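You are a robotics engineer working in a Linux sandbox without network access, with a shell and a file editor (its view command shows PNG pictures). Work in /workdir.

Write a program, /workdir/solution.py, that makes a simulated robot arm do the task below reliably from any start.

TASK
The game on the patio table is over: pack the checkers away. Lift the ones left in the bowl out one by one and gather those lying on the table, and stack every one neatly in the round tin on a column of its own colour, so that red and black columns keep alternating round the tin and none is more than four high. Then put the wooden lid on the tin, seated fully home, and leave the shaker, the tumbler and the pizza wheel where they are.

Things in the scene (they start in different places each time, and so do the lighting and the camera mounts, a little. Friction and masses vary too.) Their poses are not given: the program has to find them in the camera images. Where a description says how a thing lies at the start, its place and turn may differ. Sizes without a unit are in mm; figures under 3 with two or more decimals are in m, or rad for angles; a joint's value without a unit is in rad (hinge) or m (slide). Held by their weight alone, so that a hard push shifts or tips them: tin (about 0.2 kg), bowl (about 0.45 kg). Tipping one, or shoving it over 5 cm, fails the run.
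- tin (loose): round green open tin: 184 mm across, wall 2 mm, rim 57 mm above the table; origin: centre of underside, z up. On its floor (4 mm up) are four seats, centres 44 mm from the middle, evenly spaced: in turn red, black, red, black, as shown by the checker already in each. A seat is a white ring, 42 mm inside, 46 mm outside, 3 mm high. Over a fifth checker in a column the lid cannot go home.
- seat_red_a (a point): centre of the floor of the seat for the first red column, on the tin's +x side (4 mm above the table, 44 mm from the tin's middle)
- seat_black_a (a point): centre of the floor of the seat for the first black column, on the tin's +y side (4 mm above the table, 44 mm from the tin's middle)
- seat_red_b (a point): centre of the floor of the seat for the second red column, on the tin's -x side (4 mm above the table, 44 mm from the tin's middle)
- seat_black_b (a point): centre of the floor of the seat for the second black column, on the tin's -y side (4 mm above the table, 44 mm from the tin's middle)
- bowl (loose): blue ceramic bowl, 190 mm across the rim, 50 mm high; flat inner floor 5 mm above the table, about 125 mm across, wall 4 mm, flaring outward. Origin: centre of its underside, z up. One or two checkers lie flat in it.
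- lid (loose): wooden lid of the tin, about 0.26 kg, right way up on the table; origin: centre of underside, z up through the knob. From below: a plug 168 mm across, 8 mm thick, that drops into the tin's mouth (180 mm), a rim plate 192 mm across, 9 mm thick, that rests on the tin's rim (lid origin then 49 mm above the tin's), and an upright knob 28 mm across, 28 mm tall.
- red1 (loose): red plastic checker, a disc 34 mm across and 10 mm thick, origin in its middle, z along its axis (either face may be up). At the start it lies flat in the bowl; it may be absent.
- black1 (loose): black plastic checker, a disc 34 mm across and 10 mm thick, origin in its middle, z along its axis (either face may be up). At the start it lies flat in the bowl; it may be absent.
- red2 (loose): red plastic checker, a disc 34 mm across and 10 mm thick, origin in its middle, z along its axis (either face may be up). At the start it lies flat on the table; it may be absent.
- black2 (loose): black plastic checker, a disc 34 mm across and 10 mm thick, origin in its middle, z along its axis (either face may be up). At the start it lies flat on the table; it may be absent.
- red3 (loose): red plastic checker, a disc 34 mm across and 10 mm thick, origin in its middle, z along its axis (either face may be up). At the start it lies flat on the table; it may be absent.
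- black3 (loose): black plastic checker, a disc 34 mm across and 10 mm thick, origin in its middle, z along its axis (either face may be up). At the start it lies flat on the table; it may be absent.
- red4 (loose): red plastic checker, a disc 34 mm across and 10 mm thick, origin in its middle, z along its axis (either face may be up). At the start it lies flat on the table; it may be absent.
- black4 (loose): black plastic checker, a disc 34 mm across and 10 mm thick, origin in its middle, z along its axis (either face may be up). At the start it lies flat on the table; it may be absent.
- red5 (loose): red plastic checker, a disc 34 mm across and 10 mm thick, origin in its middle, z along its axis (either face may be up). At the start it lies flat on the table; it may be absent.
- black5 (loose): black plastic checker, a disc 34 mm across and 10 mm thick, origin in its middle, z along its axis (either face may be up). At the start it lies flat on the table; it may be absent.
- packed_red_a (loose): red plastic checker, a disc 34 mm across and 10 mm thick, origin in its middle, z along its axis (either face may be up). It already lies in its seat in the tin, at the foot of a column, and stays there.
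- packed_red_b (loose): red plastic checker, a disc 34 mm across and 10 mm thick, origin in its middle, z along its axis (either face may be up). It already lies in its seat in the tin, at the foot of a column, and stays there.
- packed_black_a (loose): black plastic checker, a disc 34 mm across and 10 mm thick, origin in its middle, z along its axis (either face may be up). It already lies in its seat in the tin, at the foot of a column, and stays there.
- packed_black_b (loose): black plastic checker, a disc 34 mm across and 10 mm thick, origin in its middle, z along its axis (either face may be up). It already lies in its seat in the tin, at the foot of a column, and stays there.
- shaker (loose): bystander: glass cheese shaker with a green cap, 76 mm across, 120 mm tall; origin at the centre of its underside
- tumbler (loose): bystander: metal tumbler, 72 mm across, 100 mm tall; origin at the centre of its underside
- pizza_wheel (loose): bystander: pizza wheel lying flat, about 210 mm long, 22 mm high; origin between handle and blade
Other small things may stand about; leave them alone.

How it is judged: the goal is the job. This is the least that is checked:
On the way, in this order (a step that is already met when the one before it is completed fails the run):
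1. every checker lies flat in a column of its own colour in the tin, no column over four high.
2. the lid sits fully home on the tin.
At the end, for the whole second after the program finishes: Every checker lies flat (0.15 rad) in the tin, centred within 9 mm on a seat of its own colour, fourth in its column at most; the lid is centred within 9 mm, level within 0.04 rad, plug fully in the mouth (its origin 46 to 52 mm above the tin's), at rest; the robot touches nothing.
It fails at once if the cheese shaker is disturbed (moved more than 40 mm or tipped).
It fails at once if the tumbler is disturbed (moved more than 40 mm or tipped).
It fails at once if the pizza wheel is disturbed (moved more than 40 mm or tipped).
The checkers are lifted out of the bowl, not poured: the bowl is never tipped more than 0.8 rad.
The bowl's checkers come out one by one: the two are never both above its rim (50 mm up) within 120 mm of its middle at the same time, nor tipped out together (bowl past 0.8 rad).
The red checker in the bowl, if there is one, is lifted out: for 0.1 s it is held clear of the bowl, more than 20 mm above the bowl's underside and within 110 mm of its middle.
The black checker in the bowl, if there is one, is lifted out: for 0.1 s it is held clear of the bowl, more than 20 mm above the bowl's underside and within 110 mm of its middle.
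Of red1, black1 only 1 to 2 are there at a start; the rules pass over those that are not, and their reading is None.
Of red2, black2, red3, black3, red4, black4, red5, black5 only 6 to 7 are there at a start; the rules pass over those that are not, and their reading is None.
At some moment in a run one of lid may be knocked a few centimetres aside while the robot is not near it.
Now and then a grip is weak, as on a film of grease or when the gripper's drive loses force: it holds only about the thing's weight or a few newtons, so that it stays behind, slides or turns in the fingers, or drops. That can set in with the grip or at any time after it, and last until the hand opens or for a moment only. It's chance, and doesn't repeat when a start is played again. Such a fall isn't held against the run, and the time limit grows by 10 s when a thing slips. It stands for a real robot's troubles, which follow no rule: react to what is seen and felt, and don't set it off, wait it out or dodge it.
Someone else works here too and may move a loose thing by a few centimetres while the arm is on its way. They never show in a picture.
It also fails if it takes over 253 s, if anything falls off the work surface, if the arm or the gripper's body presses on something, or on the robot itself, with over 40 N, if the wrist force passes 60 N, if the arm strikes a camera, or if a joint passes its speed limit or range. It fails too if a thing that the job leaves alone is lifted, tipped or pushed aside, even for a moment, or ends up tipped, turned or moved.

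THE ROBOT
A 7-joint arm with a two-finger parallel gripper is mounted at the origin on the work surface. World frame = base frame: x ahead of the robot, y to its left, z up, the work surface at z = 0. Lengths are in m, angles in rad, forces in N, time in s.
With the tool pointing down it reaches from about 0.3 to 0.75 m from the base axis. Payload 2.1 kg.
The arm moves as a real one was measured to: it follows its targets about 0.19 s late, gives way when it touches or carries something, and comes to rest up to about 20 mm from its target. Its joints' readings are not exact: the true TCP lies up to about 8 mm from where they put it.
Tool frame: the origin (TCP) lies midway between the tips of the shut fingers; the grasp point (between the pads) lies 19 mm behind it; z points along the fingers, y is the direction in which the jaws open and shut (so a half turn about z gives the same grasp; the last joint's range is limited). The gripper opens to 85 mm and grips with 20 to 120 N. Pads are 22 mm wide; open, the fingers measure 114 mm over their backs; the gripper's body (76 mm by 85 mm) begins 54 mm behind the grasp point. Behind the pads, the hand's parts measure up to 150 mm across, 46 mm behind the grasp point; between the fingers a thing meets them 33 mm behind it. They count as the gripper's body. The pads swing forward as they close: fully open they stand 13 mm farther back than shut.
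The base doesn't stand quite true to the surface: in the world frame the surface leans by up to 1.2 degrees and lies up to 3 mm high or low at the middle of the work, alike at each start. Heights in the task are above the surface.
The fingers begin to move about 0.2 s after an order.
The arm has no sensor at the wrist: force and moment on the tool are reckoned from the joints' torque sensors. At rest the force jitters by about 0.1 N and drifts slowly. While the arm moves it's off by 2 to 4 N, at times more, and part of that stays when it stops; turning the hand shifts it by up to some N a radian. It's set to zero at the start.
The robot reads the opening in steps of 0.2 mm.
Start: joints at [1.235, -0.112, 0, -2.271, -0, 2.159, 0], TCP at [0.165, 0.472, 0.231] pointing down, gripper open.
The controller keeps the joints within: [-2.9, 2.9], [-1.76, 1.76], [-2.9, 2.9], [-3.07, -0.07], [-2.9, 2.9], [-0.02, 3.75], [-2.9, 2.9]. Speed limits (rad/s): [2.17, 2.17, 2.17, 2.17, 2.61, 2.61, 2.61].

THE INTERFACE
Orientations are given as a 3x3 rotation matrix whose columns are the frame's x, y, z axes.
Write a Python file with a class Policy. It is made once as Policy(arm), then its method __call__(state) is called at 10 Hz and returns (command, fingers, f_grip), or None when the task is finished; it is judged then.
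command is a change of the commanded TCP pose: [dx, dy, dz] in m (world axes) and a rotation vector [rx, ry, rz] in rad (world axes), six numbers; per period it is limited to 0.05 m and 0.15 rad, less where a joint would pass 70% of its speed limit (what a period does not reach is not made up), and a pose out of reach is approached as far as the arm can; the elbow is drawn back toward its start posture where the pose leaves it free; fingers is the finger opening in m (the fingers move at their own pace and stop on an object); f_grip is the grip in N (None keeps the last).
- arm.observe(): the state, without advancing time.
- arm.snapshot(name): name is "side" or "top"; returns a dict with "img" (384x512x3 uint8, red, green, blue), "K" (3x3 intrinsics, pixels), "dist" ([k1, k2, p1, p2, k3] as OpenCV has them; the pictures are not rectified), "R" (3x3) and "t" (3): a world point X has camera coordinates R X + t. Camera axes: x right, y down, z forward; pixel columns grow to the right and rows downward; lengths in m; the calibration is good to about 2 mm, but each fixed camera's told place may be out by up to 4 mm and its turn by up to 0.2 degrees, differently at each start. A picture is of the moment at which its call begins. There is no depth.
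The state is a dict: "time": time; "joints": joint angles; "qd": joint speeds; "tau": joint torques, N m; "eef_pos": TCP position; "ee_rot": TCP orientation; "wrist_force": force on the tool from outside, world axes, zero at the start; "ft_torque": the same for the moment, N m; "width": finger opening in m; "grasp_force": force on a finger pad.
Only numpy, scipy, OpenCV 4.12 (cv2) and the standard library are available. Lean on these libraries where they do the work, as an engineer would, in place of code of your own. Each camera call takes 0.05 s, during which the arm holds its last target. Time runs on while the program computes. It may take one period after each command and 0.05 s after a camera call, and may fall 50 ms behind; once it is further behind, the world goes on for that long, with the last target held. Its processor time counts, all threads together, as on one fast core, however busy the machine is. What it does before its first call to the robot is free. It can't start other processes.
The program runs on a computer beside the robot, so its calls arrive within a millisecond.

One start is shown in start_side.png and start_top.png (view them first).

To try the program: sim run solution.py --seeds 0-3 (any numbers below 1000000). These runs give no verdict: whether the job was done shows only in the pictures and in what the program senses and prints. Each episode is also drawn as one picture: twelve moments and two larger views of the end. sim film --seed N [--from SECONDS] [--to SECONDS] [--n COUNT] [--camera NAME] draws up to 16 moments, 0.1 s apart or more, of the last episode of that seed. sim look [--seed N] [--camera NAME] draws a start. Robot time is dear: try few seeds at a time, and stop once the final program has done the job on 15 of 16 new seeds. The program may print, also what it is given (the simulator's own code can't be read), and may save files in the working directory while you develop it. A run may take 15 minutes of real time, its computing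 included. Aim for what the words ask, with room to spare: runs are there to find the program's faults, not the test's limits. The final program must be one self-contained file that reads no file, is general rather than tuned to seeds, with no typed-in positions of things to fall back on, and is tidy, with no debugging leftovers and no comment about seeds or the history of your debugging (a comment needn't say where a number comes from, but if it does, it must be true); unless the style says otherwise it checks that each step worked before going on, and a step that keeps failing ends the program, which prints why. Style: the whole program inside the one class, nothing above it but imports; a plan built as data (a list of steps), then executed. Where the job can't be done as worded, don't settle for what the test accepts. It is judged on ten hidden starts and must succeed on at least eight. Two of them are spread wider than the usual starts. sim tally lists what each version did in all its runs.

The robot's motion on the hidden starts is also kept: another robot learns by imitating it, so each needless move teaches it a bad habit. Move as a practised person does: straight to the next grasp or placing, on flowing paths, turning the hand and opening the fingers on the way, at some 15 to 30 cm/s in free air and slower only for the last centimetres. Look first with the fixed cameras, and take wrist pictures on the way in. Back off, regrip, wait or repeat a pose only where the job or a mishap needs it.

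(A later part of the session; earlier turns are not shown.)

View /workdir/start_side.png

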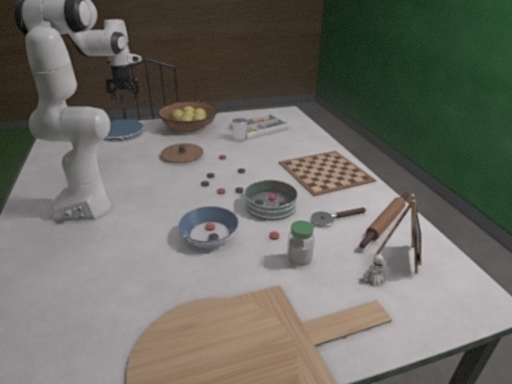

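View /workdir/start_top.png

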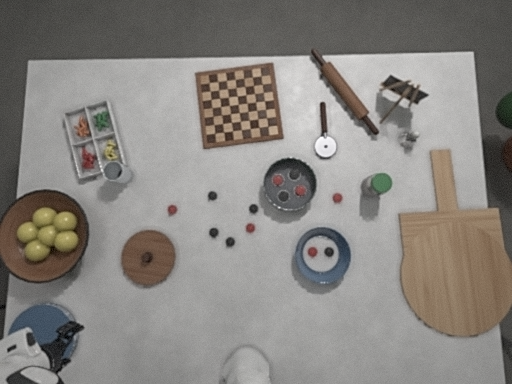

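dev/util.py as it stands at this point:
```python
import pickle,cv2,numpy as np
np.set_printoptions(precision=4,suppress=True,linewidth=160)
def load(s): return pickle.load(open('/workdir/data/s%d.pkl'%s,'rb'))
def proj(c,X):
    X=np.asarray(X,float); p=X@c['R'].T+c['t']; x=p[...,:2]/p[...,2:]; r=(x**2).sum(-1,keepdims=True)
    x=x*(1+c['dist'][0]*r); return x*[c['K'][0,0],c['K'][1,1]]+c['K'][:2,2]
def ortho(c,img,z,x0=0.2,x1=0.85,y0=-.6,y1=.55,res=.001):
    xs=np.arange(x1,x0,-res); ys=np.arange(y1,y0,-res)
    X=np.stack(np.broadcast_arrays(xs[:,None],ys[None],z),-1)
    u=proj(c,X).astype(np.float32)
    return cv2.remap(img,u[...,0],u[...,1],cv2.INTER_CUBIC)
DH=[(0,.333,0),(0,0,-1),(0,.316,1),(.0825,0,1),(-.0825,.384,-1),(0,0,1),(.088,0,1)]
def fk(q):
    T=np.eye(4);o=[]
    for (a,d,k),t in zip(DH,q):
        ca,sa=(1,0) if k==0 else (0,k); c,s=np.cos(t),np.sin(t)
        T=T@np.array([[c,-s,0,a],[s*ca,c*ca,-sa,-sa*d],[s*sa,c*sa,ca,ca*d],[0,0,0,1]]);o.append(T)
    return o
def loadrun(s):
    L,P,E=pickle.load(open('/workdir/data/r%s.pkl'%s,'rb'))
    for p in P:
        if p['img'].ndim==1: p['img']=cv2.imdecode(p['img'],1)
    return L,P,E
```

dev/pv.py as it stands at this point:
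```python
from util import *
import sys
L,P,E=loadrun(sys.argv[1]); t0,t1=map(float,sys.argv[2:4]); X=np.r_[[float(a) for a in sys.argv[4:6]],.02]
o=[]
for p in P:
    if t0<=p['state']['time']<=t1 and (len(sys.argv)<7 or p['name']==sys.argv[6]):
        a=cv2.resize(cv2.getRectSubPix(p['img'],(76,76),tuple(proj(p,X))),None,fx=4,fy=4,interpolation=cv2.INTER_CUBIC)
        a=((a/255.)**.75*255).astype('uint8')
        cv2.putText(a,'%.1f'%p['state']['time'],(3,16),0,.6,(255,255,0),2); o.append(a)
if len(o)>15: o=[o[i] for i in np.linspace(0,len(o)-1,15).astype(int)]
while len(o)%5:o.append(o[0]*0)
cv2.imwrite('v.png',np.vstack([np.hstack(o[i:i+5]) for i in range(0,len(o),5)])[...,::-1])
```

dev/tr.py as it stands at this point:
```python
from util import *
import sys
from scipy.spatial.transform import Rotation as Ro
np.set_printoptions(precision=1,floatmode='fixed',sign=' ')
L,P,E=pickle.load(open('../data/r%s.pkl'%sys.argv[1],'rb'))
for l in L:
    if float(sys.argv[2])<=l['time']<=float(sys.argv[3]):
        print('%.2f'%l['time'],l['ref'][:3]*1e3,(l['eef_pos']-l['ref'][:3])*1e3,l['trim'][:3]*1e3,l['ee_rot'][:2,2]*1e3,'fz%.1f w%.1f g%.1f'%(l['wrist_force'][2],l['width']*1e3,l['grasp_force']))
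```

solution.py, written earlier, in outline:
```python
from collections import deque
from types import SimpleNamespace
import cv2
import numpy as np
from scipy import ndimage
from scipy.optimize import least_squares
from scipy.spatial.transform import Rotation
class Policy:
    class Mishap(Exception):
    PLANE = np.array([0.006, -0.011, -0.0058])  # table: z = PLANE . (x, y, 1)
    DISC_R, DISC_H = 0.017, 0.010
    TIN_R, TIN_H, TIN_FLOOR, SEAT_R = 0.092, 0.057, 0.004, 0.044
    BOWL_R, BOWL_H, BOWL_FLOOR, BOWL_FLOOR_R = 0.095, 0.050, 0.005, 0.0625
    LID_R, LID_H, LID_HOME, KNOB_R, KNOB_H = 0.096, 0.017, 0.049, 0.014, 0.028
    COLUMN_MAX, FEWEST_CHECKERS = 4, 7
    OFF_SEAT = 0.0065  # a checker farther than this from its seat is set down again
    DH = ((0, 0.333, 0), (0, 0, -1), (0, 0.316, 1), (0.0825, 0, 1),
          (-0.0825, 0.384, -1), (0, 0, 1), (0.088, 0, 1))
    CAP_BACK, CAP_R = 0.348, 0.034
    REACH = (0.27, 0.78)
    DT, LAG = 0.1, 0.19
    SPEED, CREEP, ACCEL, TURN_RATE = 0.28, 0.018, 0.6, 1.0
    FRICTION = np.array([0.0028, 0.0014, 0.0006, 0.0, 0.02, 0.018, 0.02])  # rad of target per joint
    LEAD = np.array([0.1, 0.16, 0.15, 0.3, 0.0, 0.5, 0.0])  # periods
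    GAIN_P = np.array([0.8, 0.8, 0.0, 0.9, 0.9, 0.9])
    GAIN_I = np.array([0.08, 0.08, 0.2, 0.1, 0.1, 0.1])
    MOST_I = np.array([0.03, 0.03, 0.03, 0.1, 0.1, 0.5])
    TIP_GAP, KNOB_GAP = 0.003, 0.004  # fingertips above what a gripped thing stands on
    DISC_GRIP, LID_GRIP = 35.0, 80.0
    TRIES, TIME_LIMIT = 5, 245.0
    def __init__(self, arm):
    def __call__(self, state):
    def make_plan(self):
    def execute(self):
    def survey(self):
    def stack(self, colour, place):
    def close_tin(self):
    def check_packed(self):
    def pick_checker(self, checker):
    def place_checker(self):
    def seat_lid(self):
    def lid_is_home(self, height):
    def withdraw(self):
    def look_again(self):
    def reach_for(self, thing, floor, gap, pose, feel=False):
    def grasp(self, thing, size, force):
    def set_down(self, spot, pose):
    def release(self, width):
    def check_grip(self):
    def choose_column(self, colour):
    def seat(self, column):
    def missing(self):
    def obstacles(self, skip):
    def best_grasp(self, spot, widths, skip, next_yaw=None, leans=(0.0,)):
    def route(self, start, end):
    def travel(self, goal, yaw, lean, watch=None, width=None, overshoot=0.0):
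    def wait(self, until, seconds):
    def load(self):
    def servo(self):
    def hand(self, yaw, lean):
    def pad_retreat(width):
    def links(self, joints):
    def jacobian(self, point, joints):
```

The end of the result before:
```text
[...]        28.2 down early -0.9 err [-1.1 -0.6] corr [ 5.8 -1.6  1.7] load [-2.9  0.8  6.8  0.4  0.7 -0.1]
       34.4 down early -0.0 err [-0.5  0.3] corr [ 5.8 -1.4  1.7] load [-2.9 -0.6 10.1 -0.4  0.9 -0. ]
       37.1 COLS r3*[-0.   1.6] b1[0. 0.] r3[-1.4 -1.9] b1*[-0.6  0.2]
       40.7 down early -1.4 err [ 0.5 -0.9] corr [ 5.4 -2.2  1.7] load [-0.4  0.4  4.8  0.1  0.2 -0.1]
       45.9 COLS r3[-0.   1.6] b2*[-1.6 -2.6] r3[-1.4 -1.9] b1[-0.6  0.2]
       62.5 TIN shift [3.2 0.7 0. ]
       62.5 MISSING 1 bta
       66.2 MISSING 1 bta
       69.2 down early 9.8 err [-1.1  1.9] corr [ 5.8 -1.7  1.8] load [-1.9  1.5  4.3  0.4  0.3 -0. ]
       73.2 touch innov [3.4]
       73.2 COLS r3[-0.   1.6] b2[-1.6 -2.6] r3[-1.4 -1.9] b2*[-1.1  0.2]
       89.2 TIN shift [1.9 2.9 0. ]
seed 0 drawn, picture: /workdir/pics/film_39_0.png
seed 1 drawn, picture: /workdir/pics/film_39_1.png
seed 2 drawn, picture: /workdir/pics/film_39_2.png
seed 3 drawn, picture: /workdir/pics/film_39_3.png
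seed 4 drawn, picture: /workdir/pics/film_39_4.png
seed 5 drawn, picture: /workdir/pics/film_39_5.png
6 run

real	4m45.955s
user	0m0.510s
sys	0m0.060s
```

```bash
cd /workdir/dev; for i in 0 1 2 3 4 5; do cp ../data/r$i.pkl ../data/rx$i.pkl; done; cat > tv.py <<'E'
import sys; sys.path.insert(0,'/workdir')
from util import *
from solution import Policy
from types import SimpleNamespace as N
p=Policy(None);rows=[]
for a in sys.argv[1:]:
    r,t0,t1=a.split(':');o=[]
    for d in loadrun(r)[1][2:]:
        if d['name']=='top' and float(t0)<=d['state']['time']<=float(t1):
            pic=N(**d); c=np.r_[d['tin'][:2],.014]
            if p.in_view(pic,c,.087):
                v=p.rectify(pic,c,.11,.0008)[0][::-1,::-1]; v=(np.clip(v/190,0,1)**.8*255).astype('uint8').copy(); cv2.putText(v,'%.0f %s'%(d['state']['time'],d['counts']),(3,14),0,.5,(255,255,0),1);o.append(v)
    rows.append(np.hstack([o[i] for i in np.linspace(0,len(o)-1,6).astype(int)]))
cv2.imwrite('t.png',np.vstack(rows)[...,::-1])
E
python3 tv.py x0:0:65 x1:0:19 x2:0:27 x3:0:19 x4:0:40 x5:0:39; python3 pv.py 3 8.8 17 .58 .16; cp v.png v3.png; python3 pv.py 4 4 14 .56 .32; python3 tr.py 4 4.3 9.6 | awk 'NR<14||NR%4==0'; python3 -c "
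from util import *
for r,n in((3,22),(4,16)): print('\n'.join(loadrun(r)[2][:n]))"
```

View /workdir/dev/t.png

View /workdir/dev/v3.png

View /workdir/dev/v.png

```text
4.30 [577.4 319.5  -5.0] [-2.5  0.7  5.5] [ 7.5  2.4 -1.5] [ 0.7 -2.6] fz0.5 w55.9 g0.0
4.40 [577.4 319.5  -6.8] [-1.8  0.7  6.4] [ 7.2  2.4 -1.9] [ 2.5 -3.9] fz1.1 w55.9 g0.0
4.50 [ 577.5  319.3    5.8] [-1.6  0.8 -6.4] [-3.4 -3.4 -2.4] [ 3.0 -4.4] fz4.7 w55.9 g2.2
4.60 [ 577.5  319.3    5.8] [-1.5  0.8 -6.4] [-1.3 -2.3 -4.1] [ 2.9 -4.2] fz5.4 w55.9 g2.5
4.80 [ 577.5  319.3    5.8] [ 0.1 -0.2 -4.2] [-2.0 -1.9 -3.6] [  2.7 -10.4] fz2.9 w42.8 g1.2
4.90 [ 577.5  319.3    5.8] [ 2.1 -0.7 -2.7] [-4.0 -1.3 -3.0] [  5.3 -10.3] fz0.8 w32.1 g34.7
5.00 [ 577.5  319.3   11.8] [ 1.6 -0.8 -8.9] [-4.4 -1.9 -2.0] [  3.4 -10.4] fz3.2 w32.1 g35.7
5.10 [ 577.5  319.3   23.8] [  1.5  -0.5 -20.9] [-4.4 -3.4 -1.3] [  3.3 -10.2] fz2.8 w32.1 g36.0
5.20 [ 577.5  319.3   41.8] [  0.0  -0.0 -38.8] [-5.1 -4.0 -0.5] [  0.3 -12.7] fz-0.3 w33.9 g2.4
5.35 [ 578.3  315.5   65.2] [ -3.1   3.2 -57.3] [-4.9 -6.7  0.0] [ -6.3 -21.3] fz-1.9 w33.9 g0.4
5.45 [ 582.7  293.9   81.3] [ -8.0  24.3 -64.5] [-3.4 -9.9 -1.6] [ -8.9 -25.8] fz-2.1 w29.2 g0.0
5.60 [ 582.7  293.9   87.3] [ -6.6  21.9 -45.0] [-1.2 -6.5 -1.0] [ -9.3 -32.7] fz-1.5 w5.1 g0.0
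5.70 [ 582.7  293.9   99.3] [ -1.8  14.9 -38.6] [-2.3 -7.0 -0.0] [ -4.9 -31.8] fz0.3 w0.0 g0.0
6.05 [ 577.5  319.3   56.7] [  9.7 -24.7  38.3] [ 9.4  2.7 -2.4] [ -2.2 -21.8] fz0.7 w0.0 g0.0
6.55 [ 577.6  319.2   14.8] [  0.7   1.6  20.0] [ 7.0  1.3 -0.5] [ 12.5 -15.4] fz0.8 w0.0 g0.0
7.05 [ 577.5  319.1   14.8] [-0.5 -1.6 -0.8] [ 6.3  3.7  0.7] [  7.1 -18.7] fz1.0 w0.0 g0.0
7.55 [ 577.5  319.1    7.4] [ 0.2 -1.5  6.8] [ 5.6  4.7  0.8] [  7.2 -14.0] fz0.5 w0.0 g0.0
8.00 [ 577.5  319.1    5.8] [ 0.5 -0.8  7.4] [ 4.6  4.8 -2.8] [  8.3 -11.5] fz2.7 w-0.0 g1.7
8.40 [ 577.5  319.1    5.8] [ 0.5 -0.8  7.3] [ 4.4  5.2 -8.7] [ 7.6 -9.9] fz6.0 w-0.0 g3.4
8.80 [ 577.5  319.1    5.8] [ 0.4 -0.8  7.2] [  4.2   5.5 -14.5] [ 7.3 -9.7] fz9.2 w-0.0 g5.1
9.30 [ 577.5  319.1    5.8] [ 0.7 -0.5  7.1] [  3.8   5.4 -20.2] [ 8.4 -8.7] fz12.6 w-0.0 g6.6
0.0 COLS r1[0. 0.] b1[0. 0.] r1[0. 0.] b1[0. 0.]
0.0 TIN shift [ 1.3 -0.6  0. ]
0.0 scan rta rbo rta rta rta bta bta bta
0.3 pose [451.9 333.7   8. ] yaw 0.64 lean 0.0 w 56 room 11.0
4.0 touch innov [0.7]
4.0 close red bowl [-1.2  0.2 -4.2]
4.1 scan rbo rta rta rta rta bta bta bta
4.6 held [ 1.8 -0.  -0.8] 32.1 35.8
4.6 pose [591.8 -77.4  17. ] yaw 0.59 lean 0.0 w 46 room 8.1
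8.7 down early -2.3 err [-0.1  2.5] corr [ 6.5 -0.3  4.5] load [-1.6  2.2  3.9  0.2  0.3  0.1]
9.0 pose [ 613.9 -240.3    3. ] yaw 1.31 lean 0.0 w 56 room 10.3
9.2 pose [ 600.3 -218.5    3. ] yaw 1.65 lean 0.0 w 56 room 11.0
10.7 SIDE red [-33.3 -67.4   0. ]
10.7 pose [ 566.9 -285.9    3. ] yaw 0.01 lean 0.0 w 56 room 11.0
13.6 close red table [0.4 1.8 4.9]
13.7 scan rta bta rta rta rta bta bta
14.6 scan rta bta rta rta rta bta bta
17.0 COLS r1*[ 0.2 -1.7] b1[0. 0.] r1[0. 0.] b1[0. 0.]
17.0 scan bta rta rta rta rta bta bta rti
17.3 pose [600.6 -67.1   7. ] yaw 0.37 lean 0.0 w 56 room -9.7
20.3 close red tin [-1.  -1.9 -4.2]
20.4 scan bta rta bta rti rta rta rta bta
0.0 COLS r1[0. 0.] b1[0. 0.] r1[0. 0.] b1[0. 0.]
0.0 TIN shift [6. 0. 0.]
0.0 scan rta rta rta bta bta bta bta bbo
0.2 pose [569.6 318.5   8. ] yaw 1.47 lean 0.0 w 56 room 11.0
4.5 touch innov [0.6]
4.5 close black bowl [-1.6  0.8 -4.2]
4.6 scan bbo rta rta rta bta bta bta bta
5.0 held [ 0.8 -0.  -0.7] 32.1 35.7
5.0 pose [644.1 -40.3  17. ] yaw 2.10 lean 0.0 w 46 room 8.1
5.6 pose [569.6 318.5   8. ] yaw 1.63 lean 0.0 w 56 room 11.0
8.8 close black bowl [ 0.4 -0.8  9.4]
8.9 scan bbo rta rta rta bta bta bta bta
9.6 scan bbo rta rta rta bta bta bta bta
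12.1 scan rta bta rta rta bta bbo bta bta
12.1 pose [587.2 321.8   8. ] yaw 2.74 lean 0.0 w 56 room 8.8
16.1 close black bowl [1.1 0.6 1.2]
```

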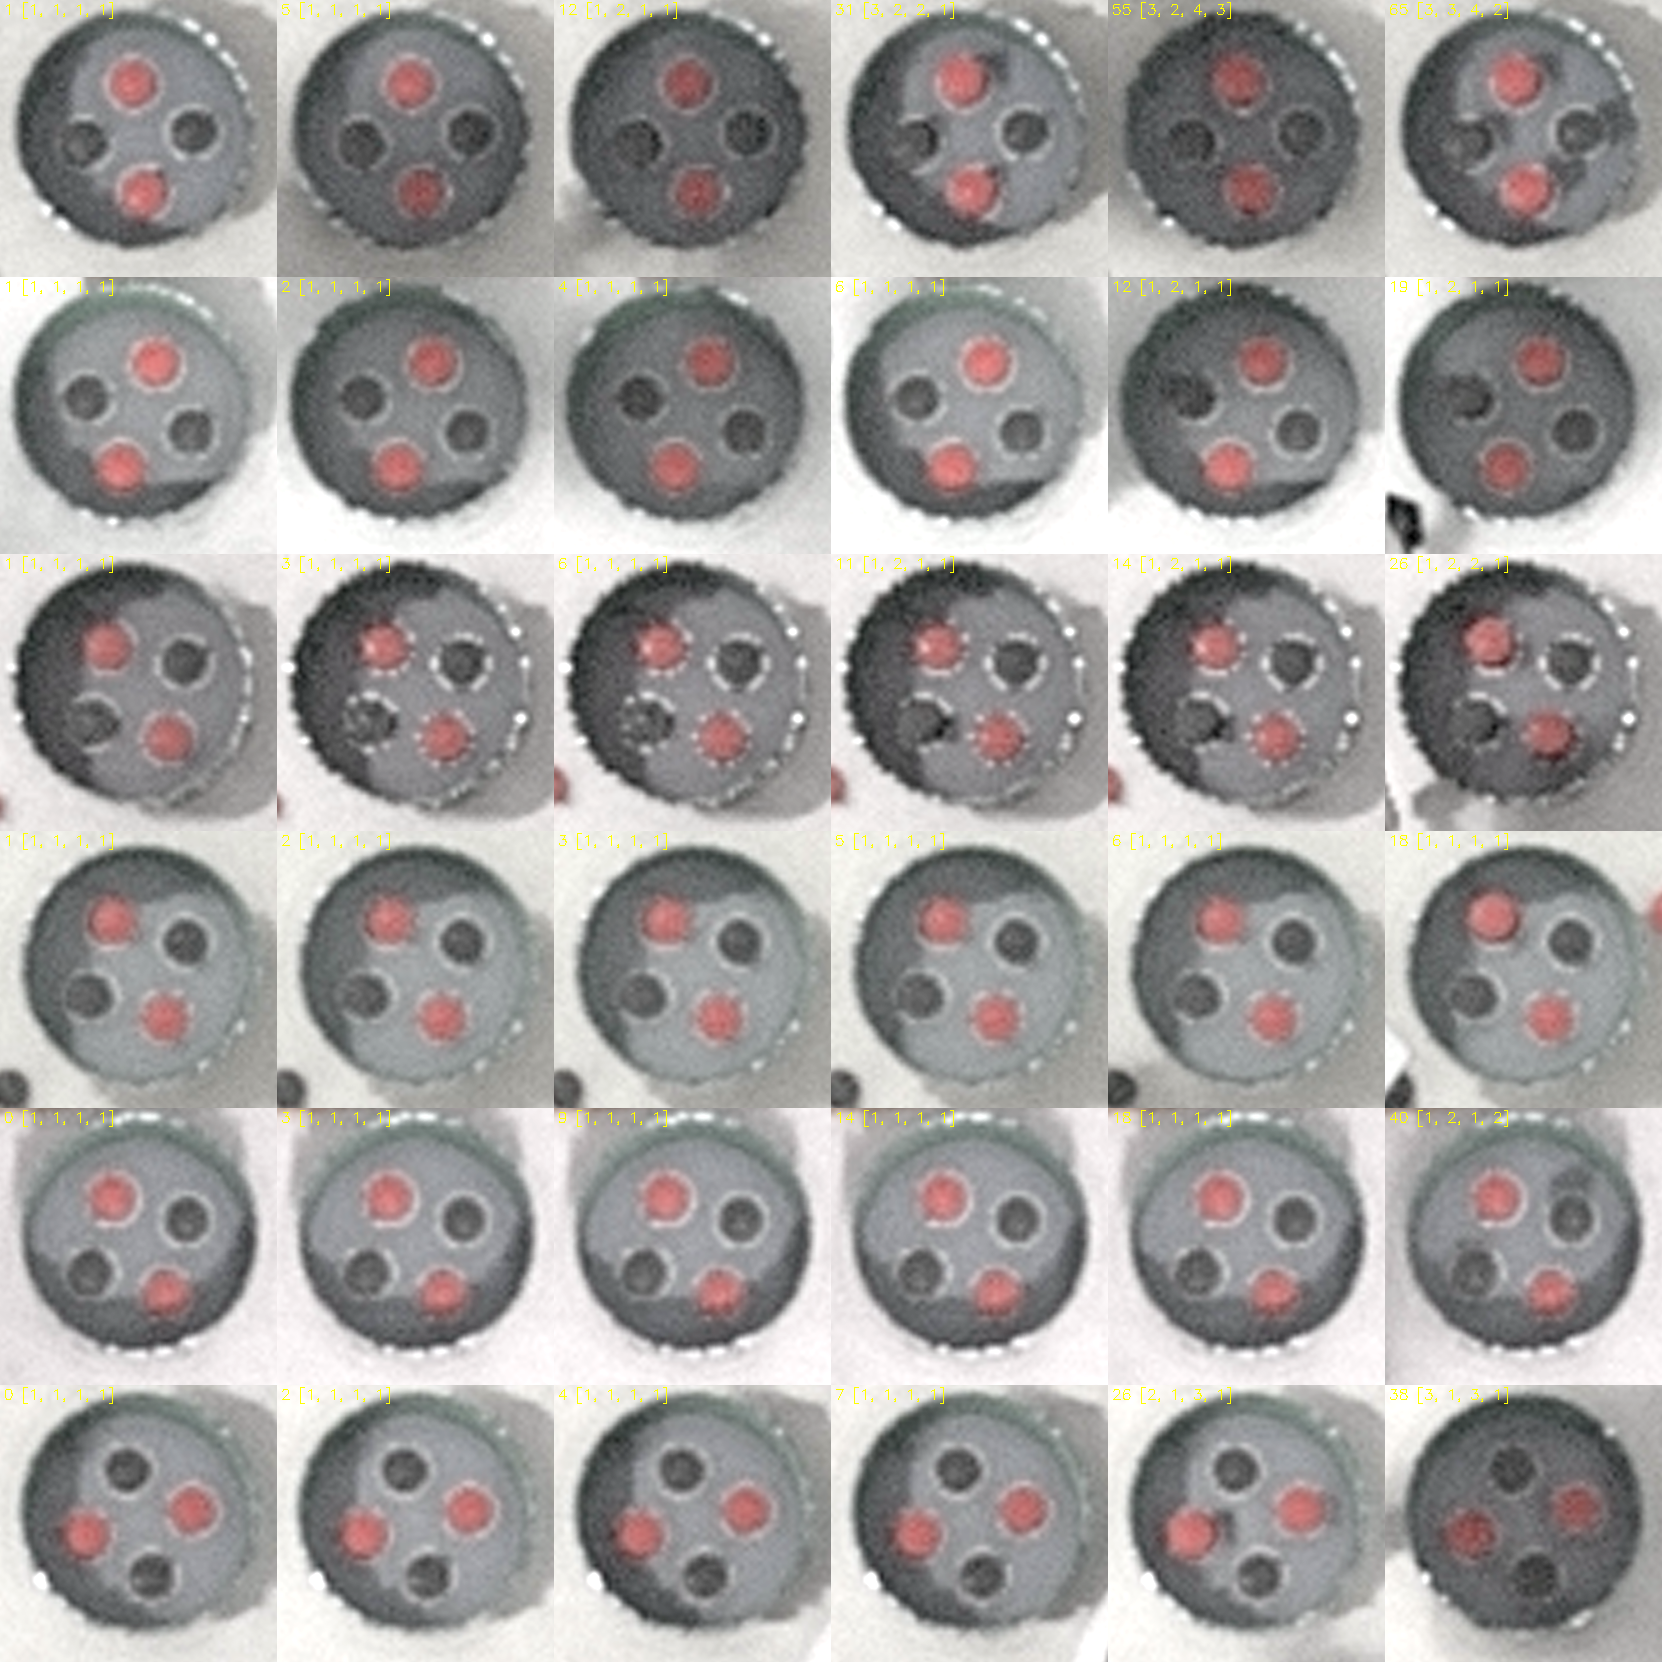

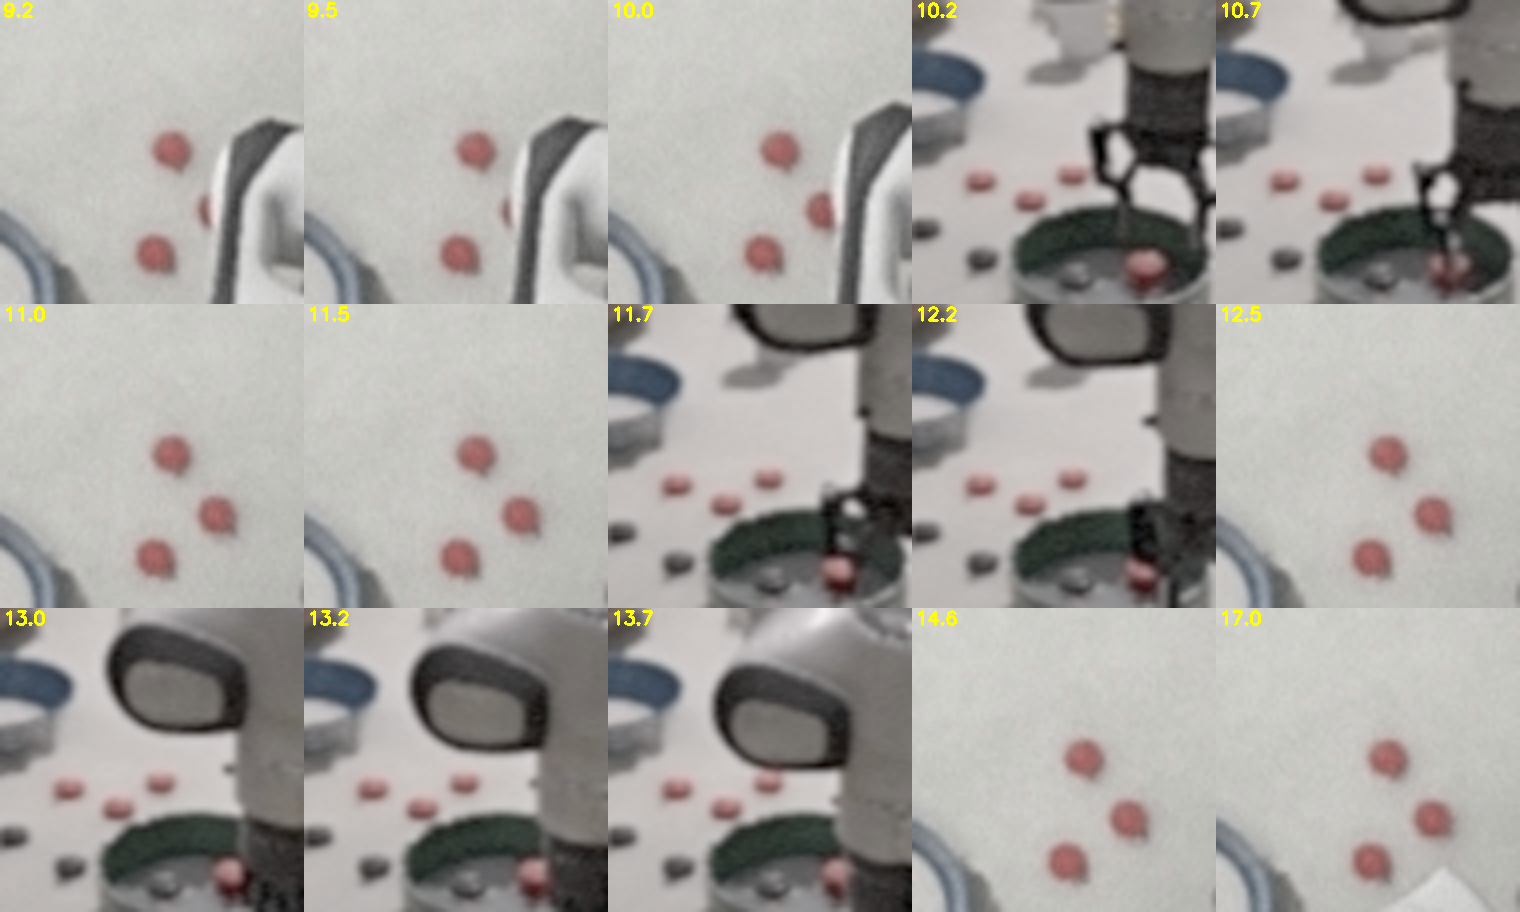

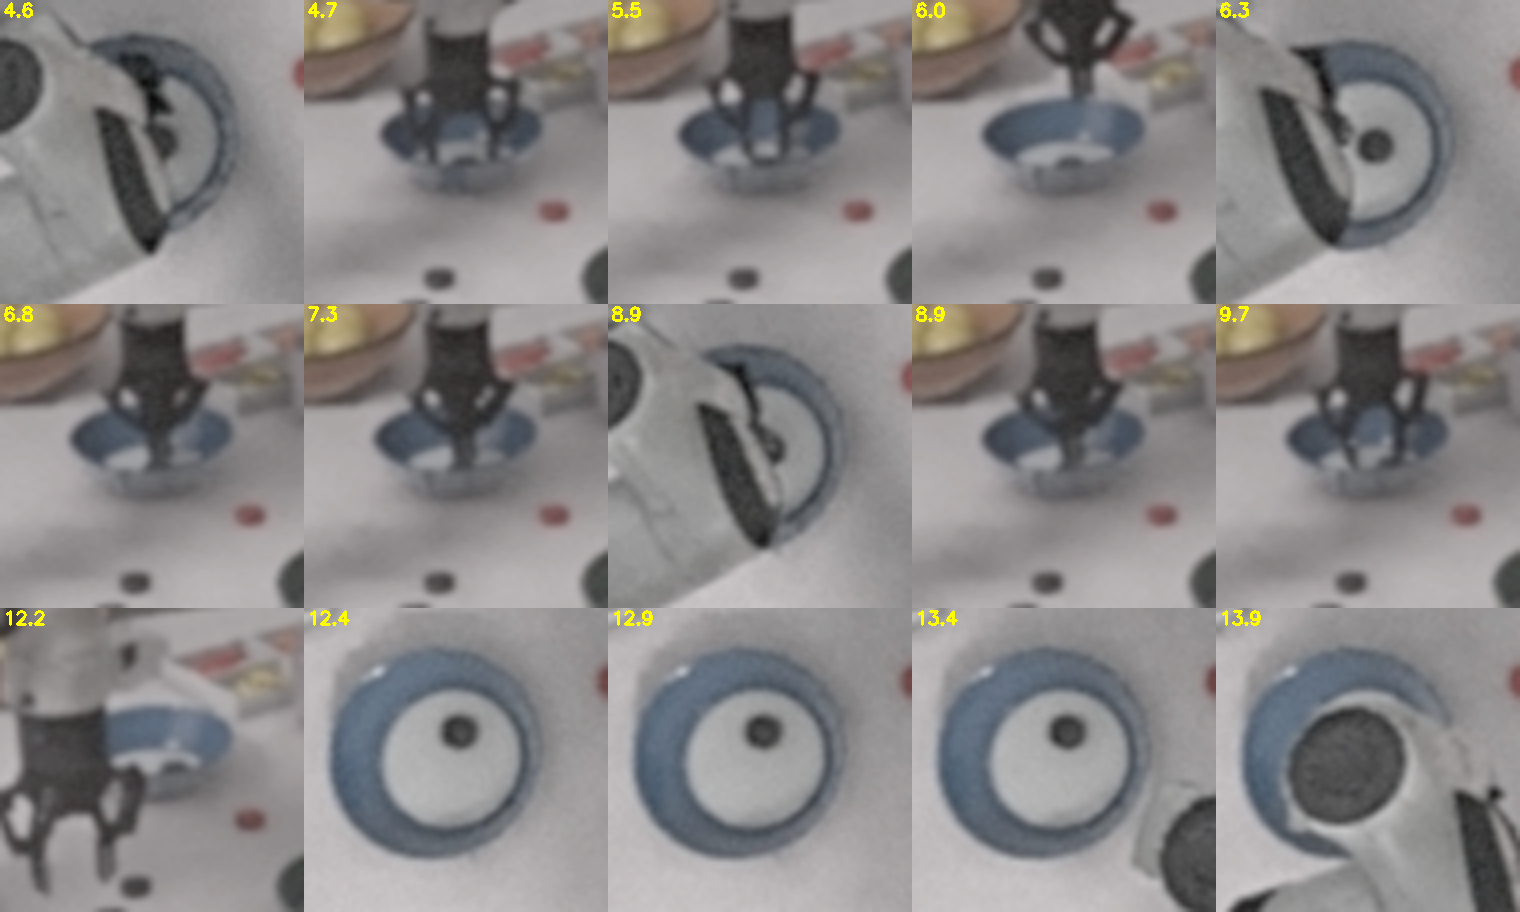

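```bash
cd /workdir/dev; python3 pv.py x3 4 11 .6 -.24; cat > cs.py <<'E'
import sys; sys.path.insert(0,'/workdir')
from util import *
from solution import Policy
from types import SimpleNamespace as N
np.set_printoptions(precision=1)
class Arm:
    def __init__(s,P): s.P=P
    def observe(s): return s.P[0]['state']
    def snapshot(s,n): return {k:s.P[n=='side'][k] for k in('img','K','R','t','dist')}
R={'red':[],'black':[]}
for a in sys.argv[1:]:
    r,t1=a.split(':');L,P,E=loadrun(r);p=Policy(Arm(P));p(L[0]);p(L[0])
    for d in P[3:]:
        pic=N(**d);(p.sight_cap if d['name']=='top' else p.sight_gripper)(pic)
        if d['name']=='top' and d['state']['time']<=float(t1) and p.in_view(pic,p.tin.spot,.087):
            for c,n in zip(p.columns,d['counts']):
                c.count=n; s=p.seat(c)-[0,0,.002]; t,q=p.fit_circle(pic,s,.017,c.colour,.007,wall=(n-1)*.01)
                if n>1:R[c.colour].append((p.gap(t,s)*1e3,q*100))
    print(r,p.errors[:6]*1e3,p.errors[18:]*1e3)
for k,v in R.items(): v=np.array(sorted(v));print(k,len(v),np.median(v,0));print(v[-16:].T)
E
python3 cs.py x0:65 x1:19 x2:27 x3:19 x4:40 x5:39
```

View /workdir/dev/v.png

```text
x0 [-3.6 -1.2  4.2 -5.5 15.1 -7.3] [-0.2  0.1 -0.5  0.1 -0.2  1.6 -0.   0.1 -2.1]
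x1 [ 0.6 -1.1 -0.3 -6.5 15.7 -5.2] [-0.2  1.  -0.8 -0.1 -0.2  1.2 -0.   0.1 -0.9]
x2 [  1.4  -3.3  -1.4  -2.9  17.4 -11. ] [-0.4  0.3 -0.   0.5 -0.2  1.4 -0.   0.1 -1.1]
x3 [ 0.1 -1.1  1.3 -4.  14.  -8.8] [-0.4  0.9 -0.5 -0.1 -0.4  1.9  0.   0.1 -1.6]
x4 [-1.7 -1.7  1.6 -6.6 15.6 -4. ] [-0.5  0.5 -0.5  0.3 -0.3  0.3 -0.1  0.  -0.8]
x5 [-1.7 -2.8  0.6 -6.2 13.8 -6.7] [-0.8  0.6  0.1  0.4 -0.1  1.2 -0.1  0.  -0.4]
red 62 [ 1.3 77.1]
[[ 1.8  1.8  1.8  1.8  1.9  1.9  1.9  2.1  2.3  2.4  2.5  2.7  2.8  3.1  3.1  3.3]
 [72.9 62.5 87.5 79.2 87.5 83.3 72.9 81.2 77.1 79.2 70.8 87.5 77.1 66.7 72.9 70.8]]
black 66 [ 1.1 83.3]
[[ 2.   2.1  2.1  2.2  2.3  2.4  2.5  2.5  2.6  2.7  3.5  3.6  3.8  3.9  4.4  4.4]
 [81.2 75.  97.9 75.  93.8 75.  83.3 87.5 68.8 91.7 70.8 77.1 72.9 79.2 72.9 72.9]]
```

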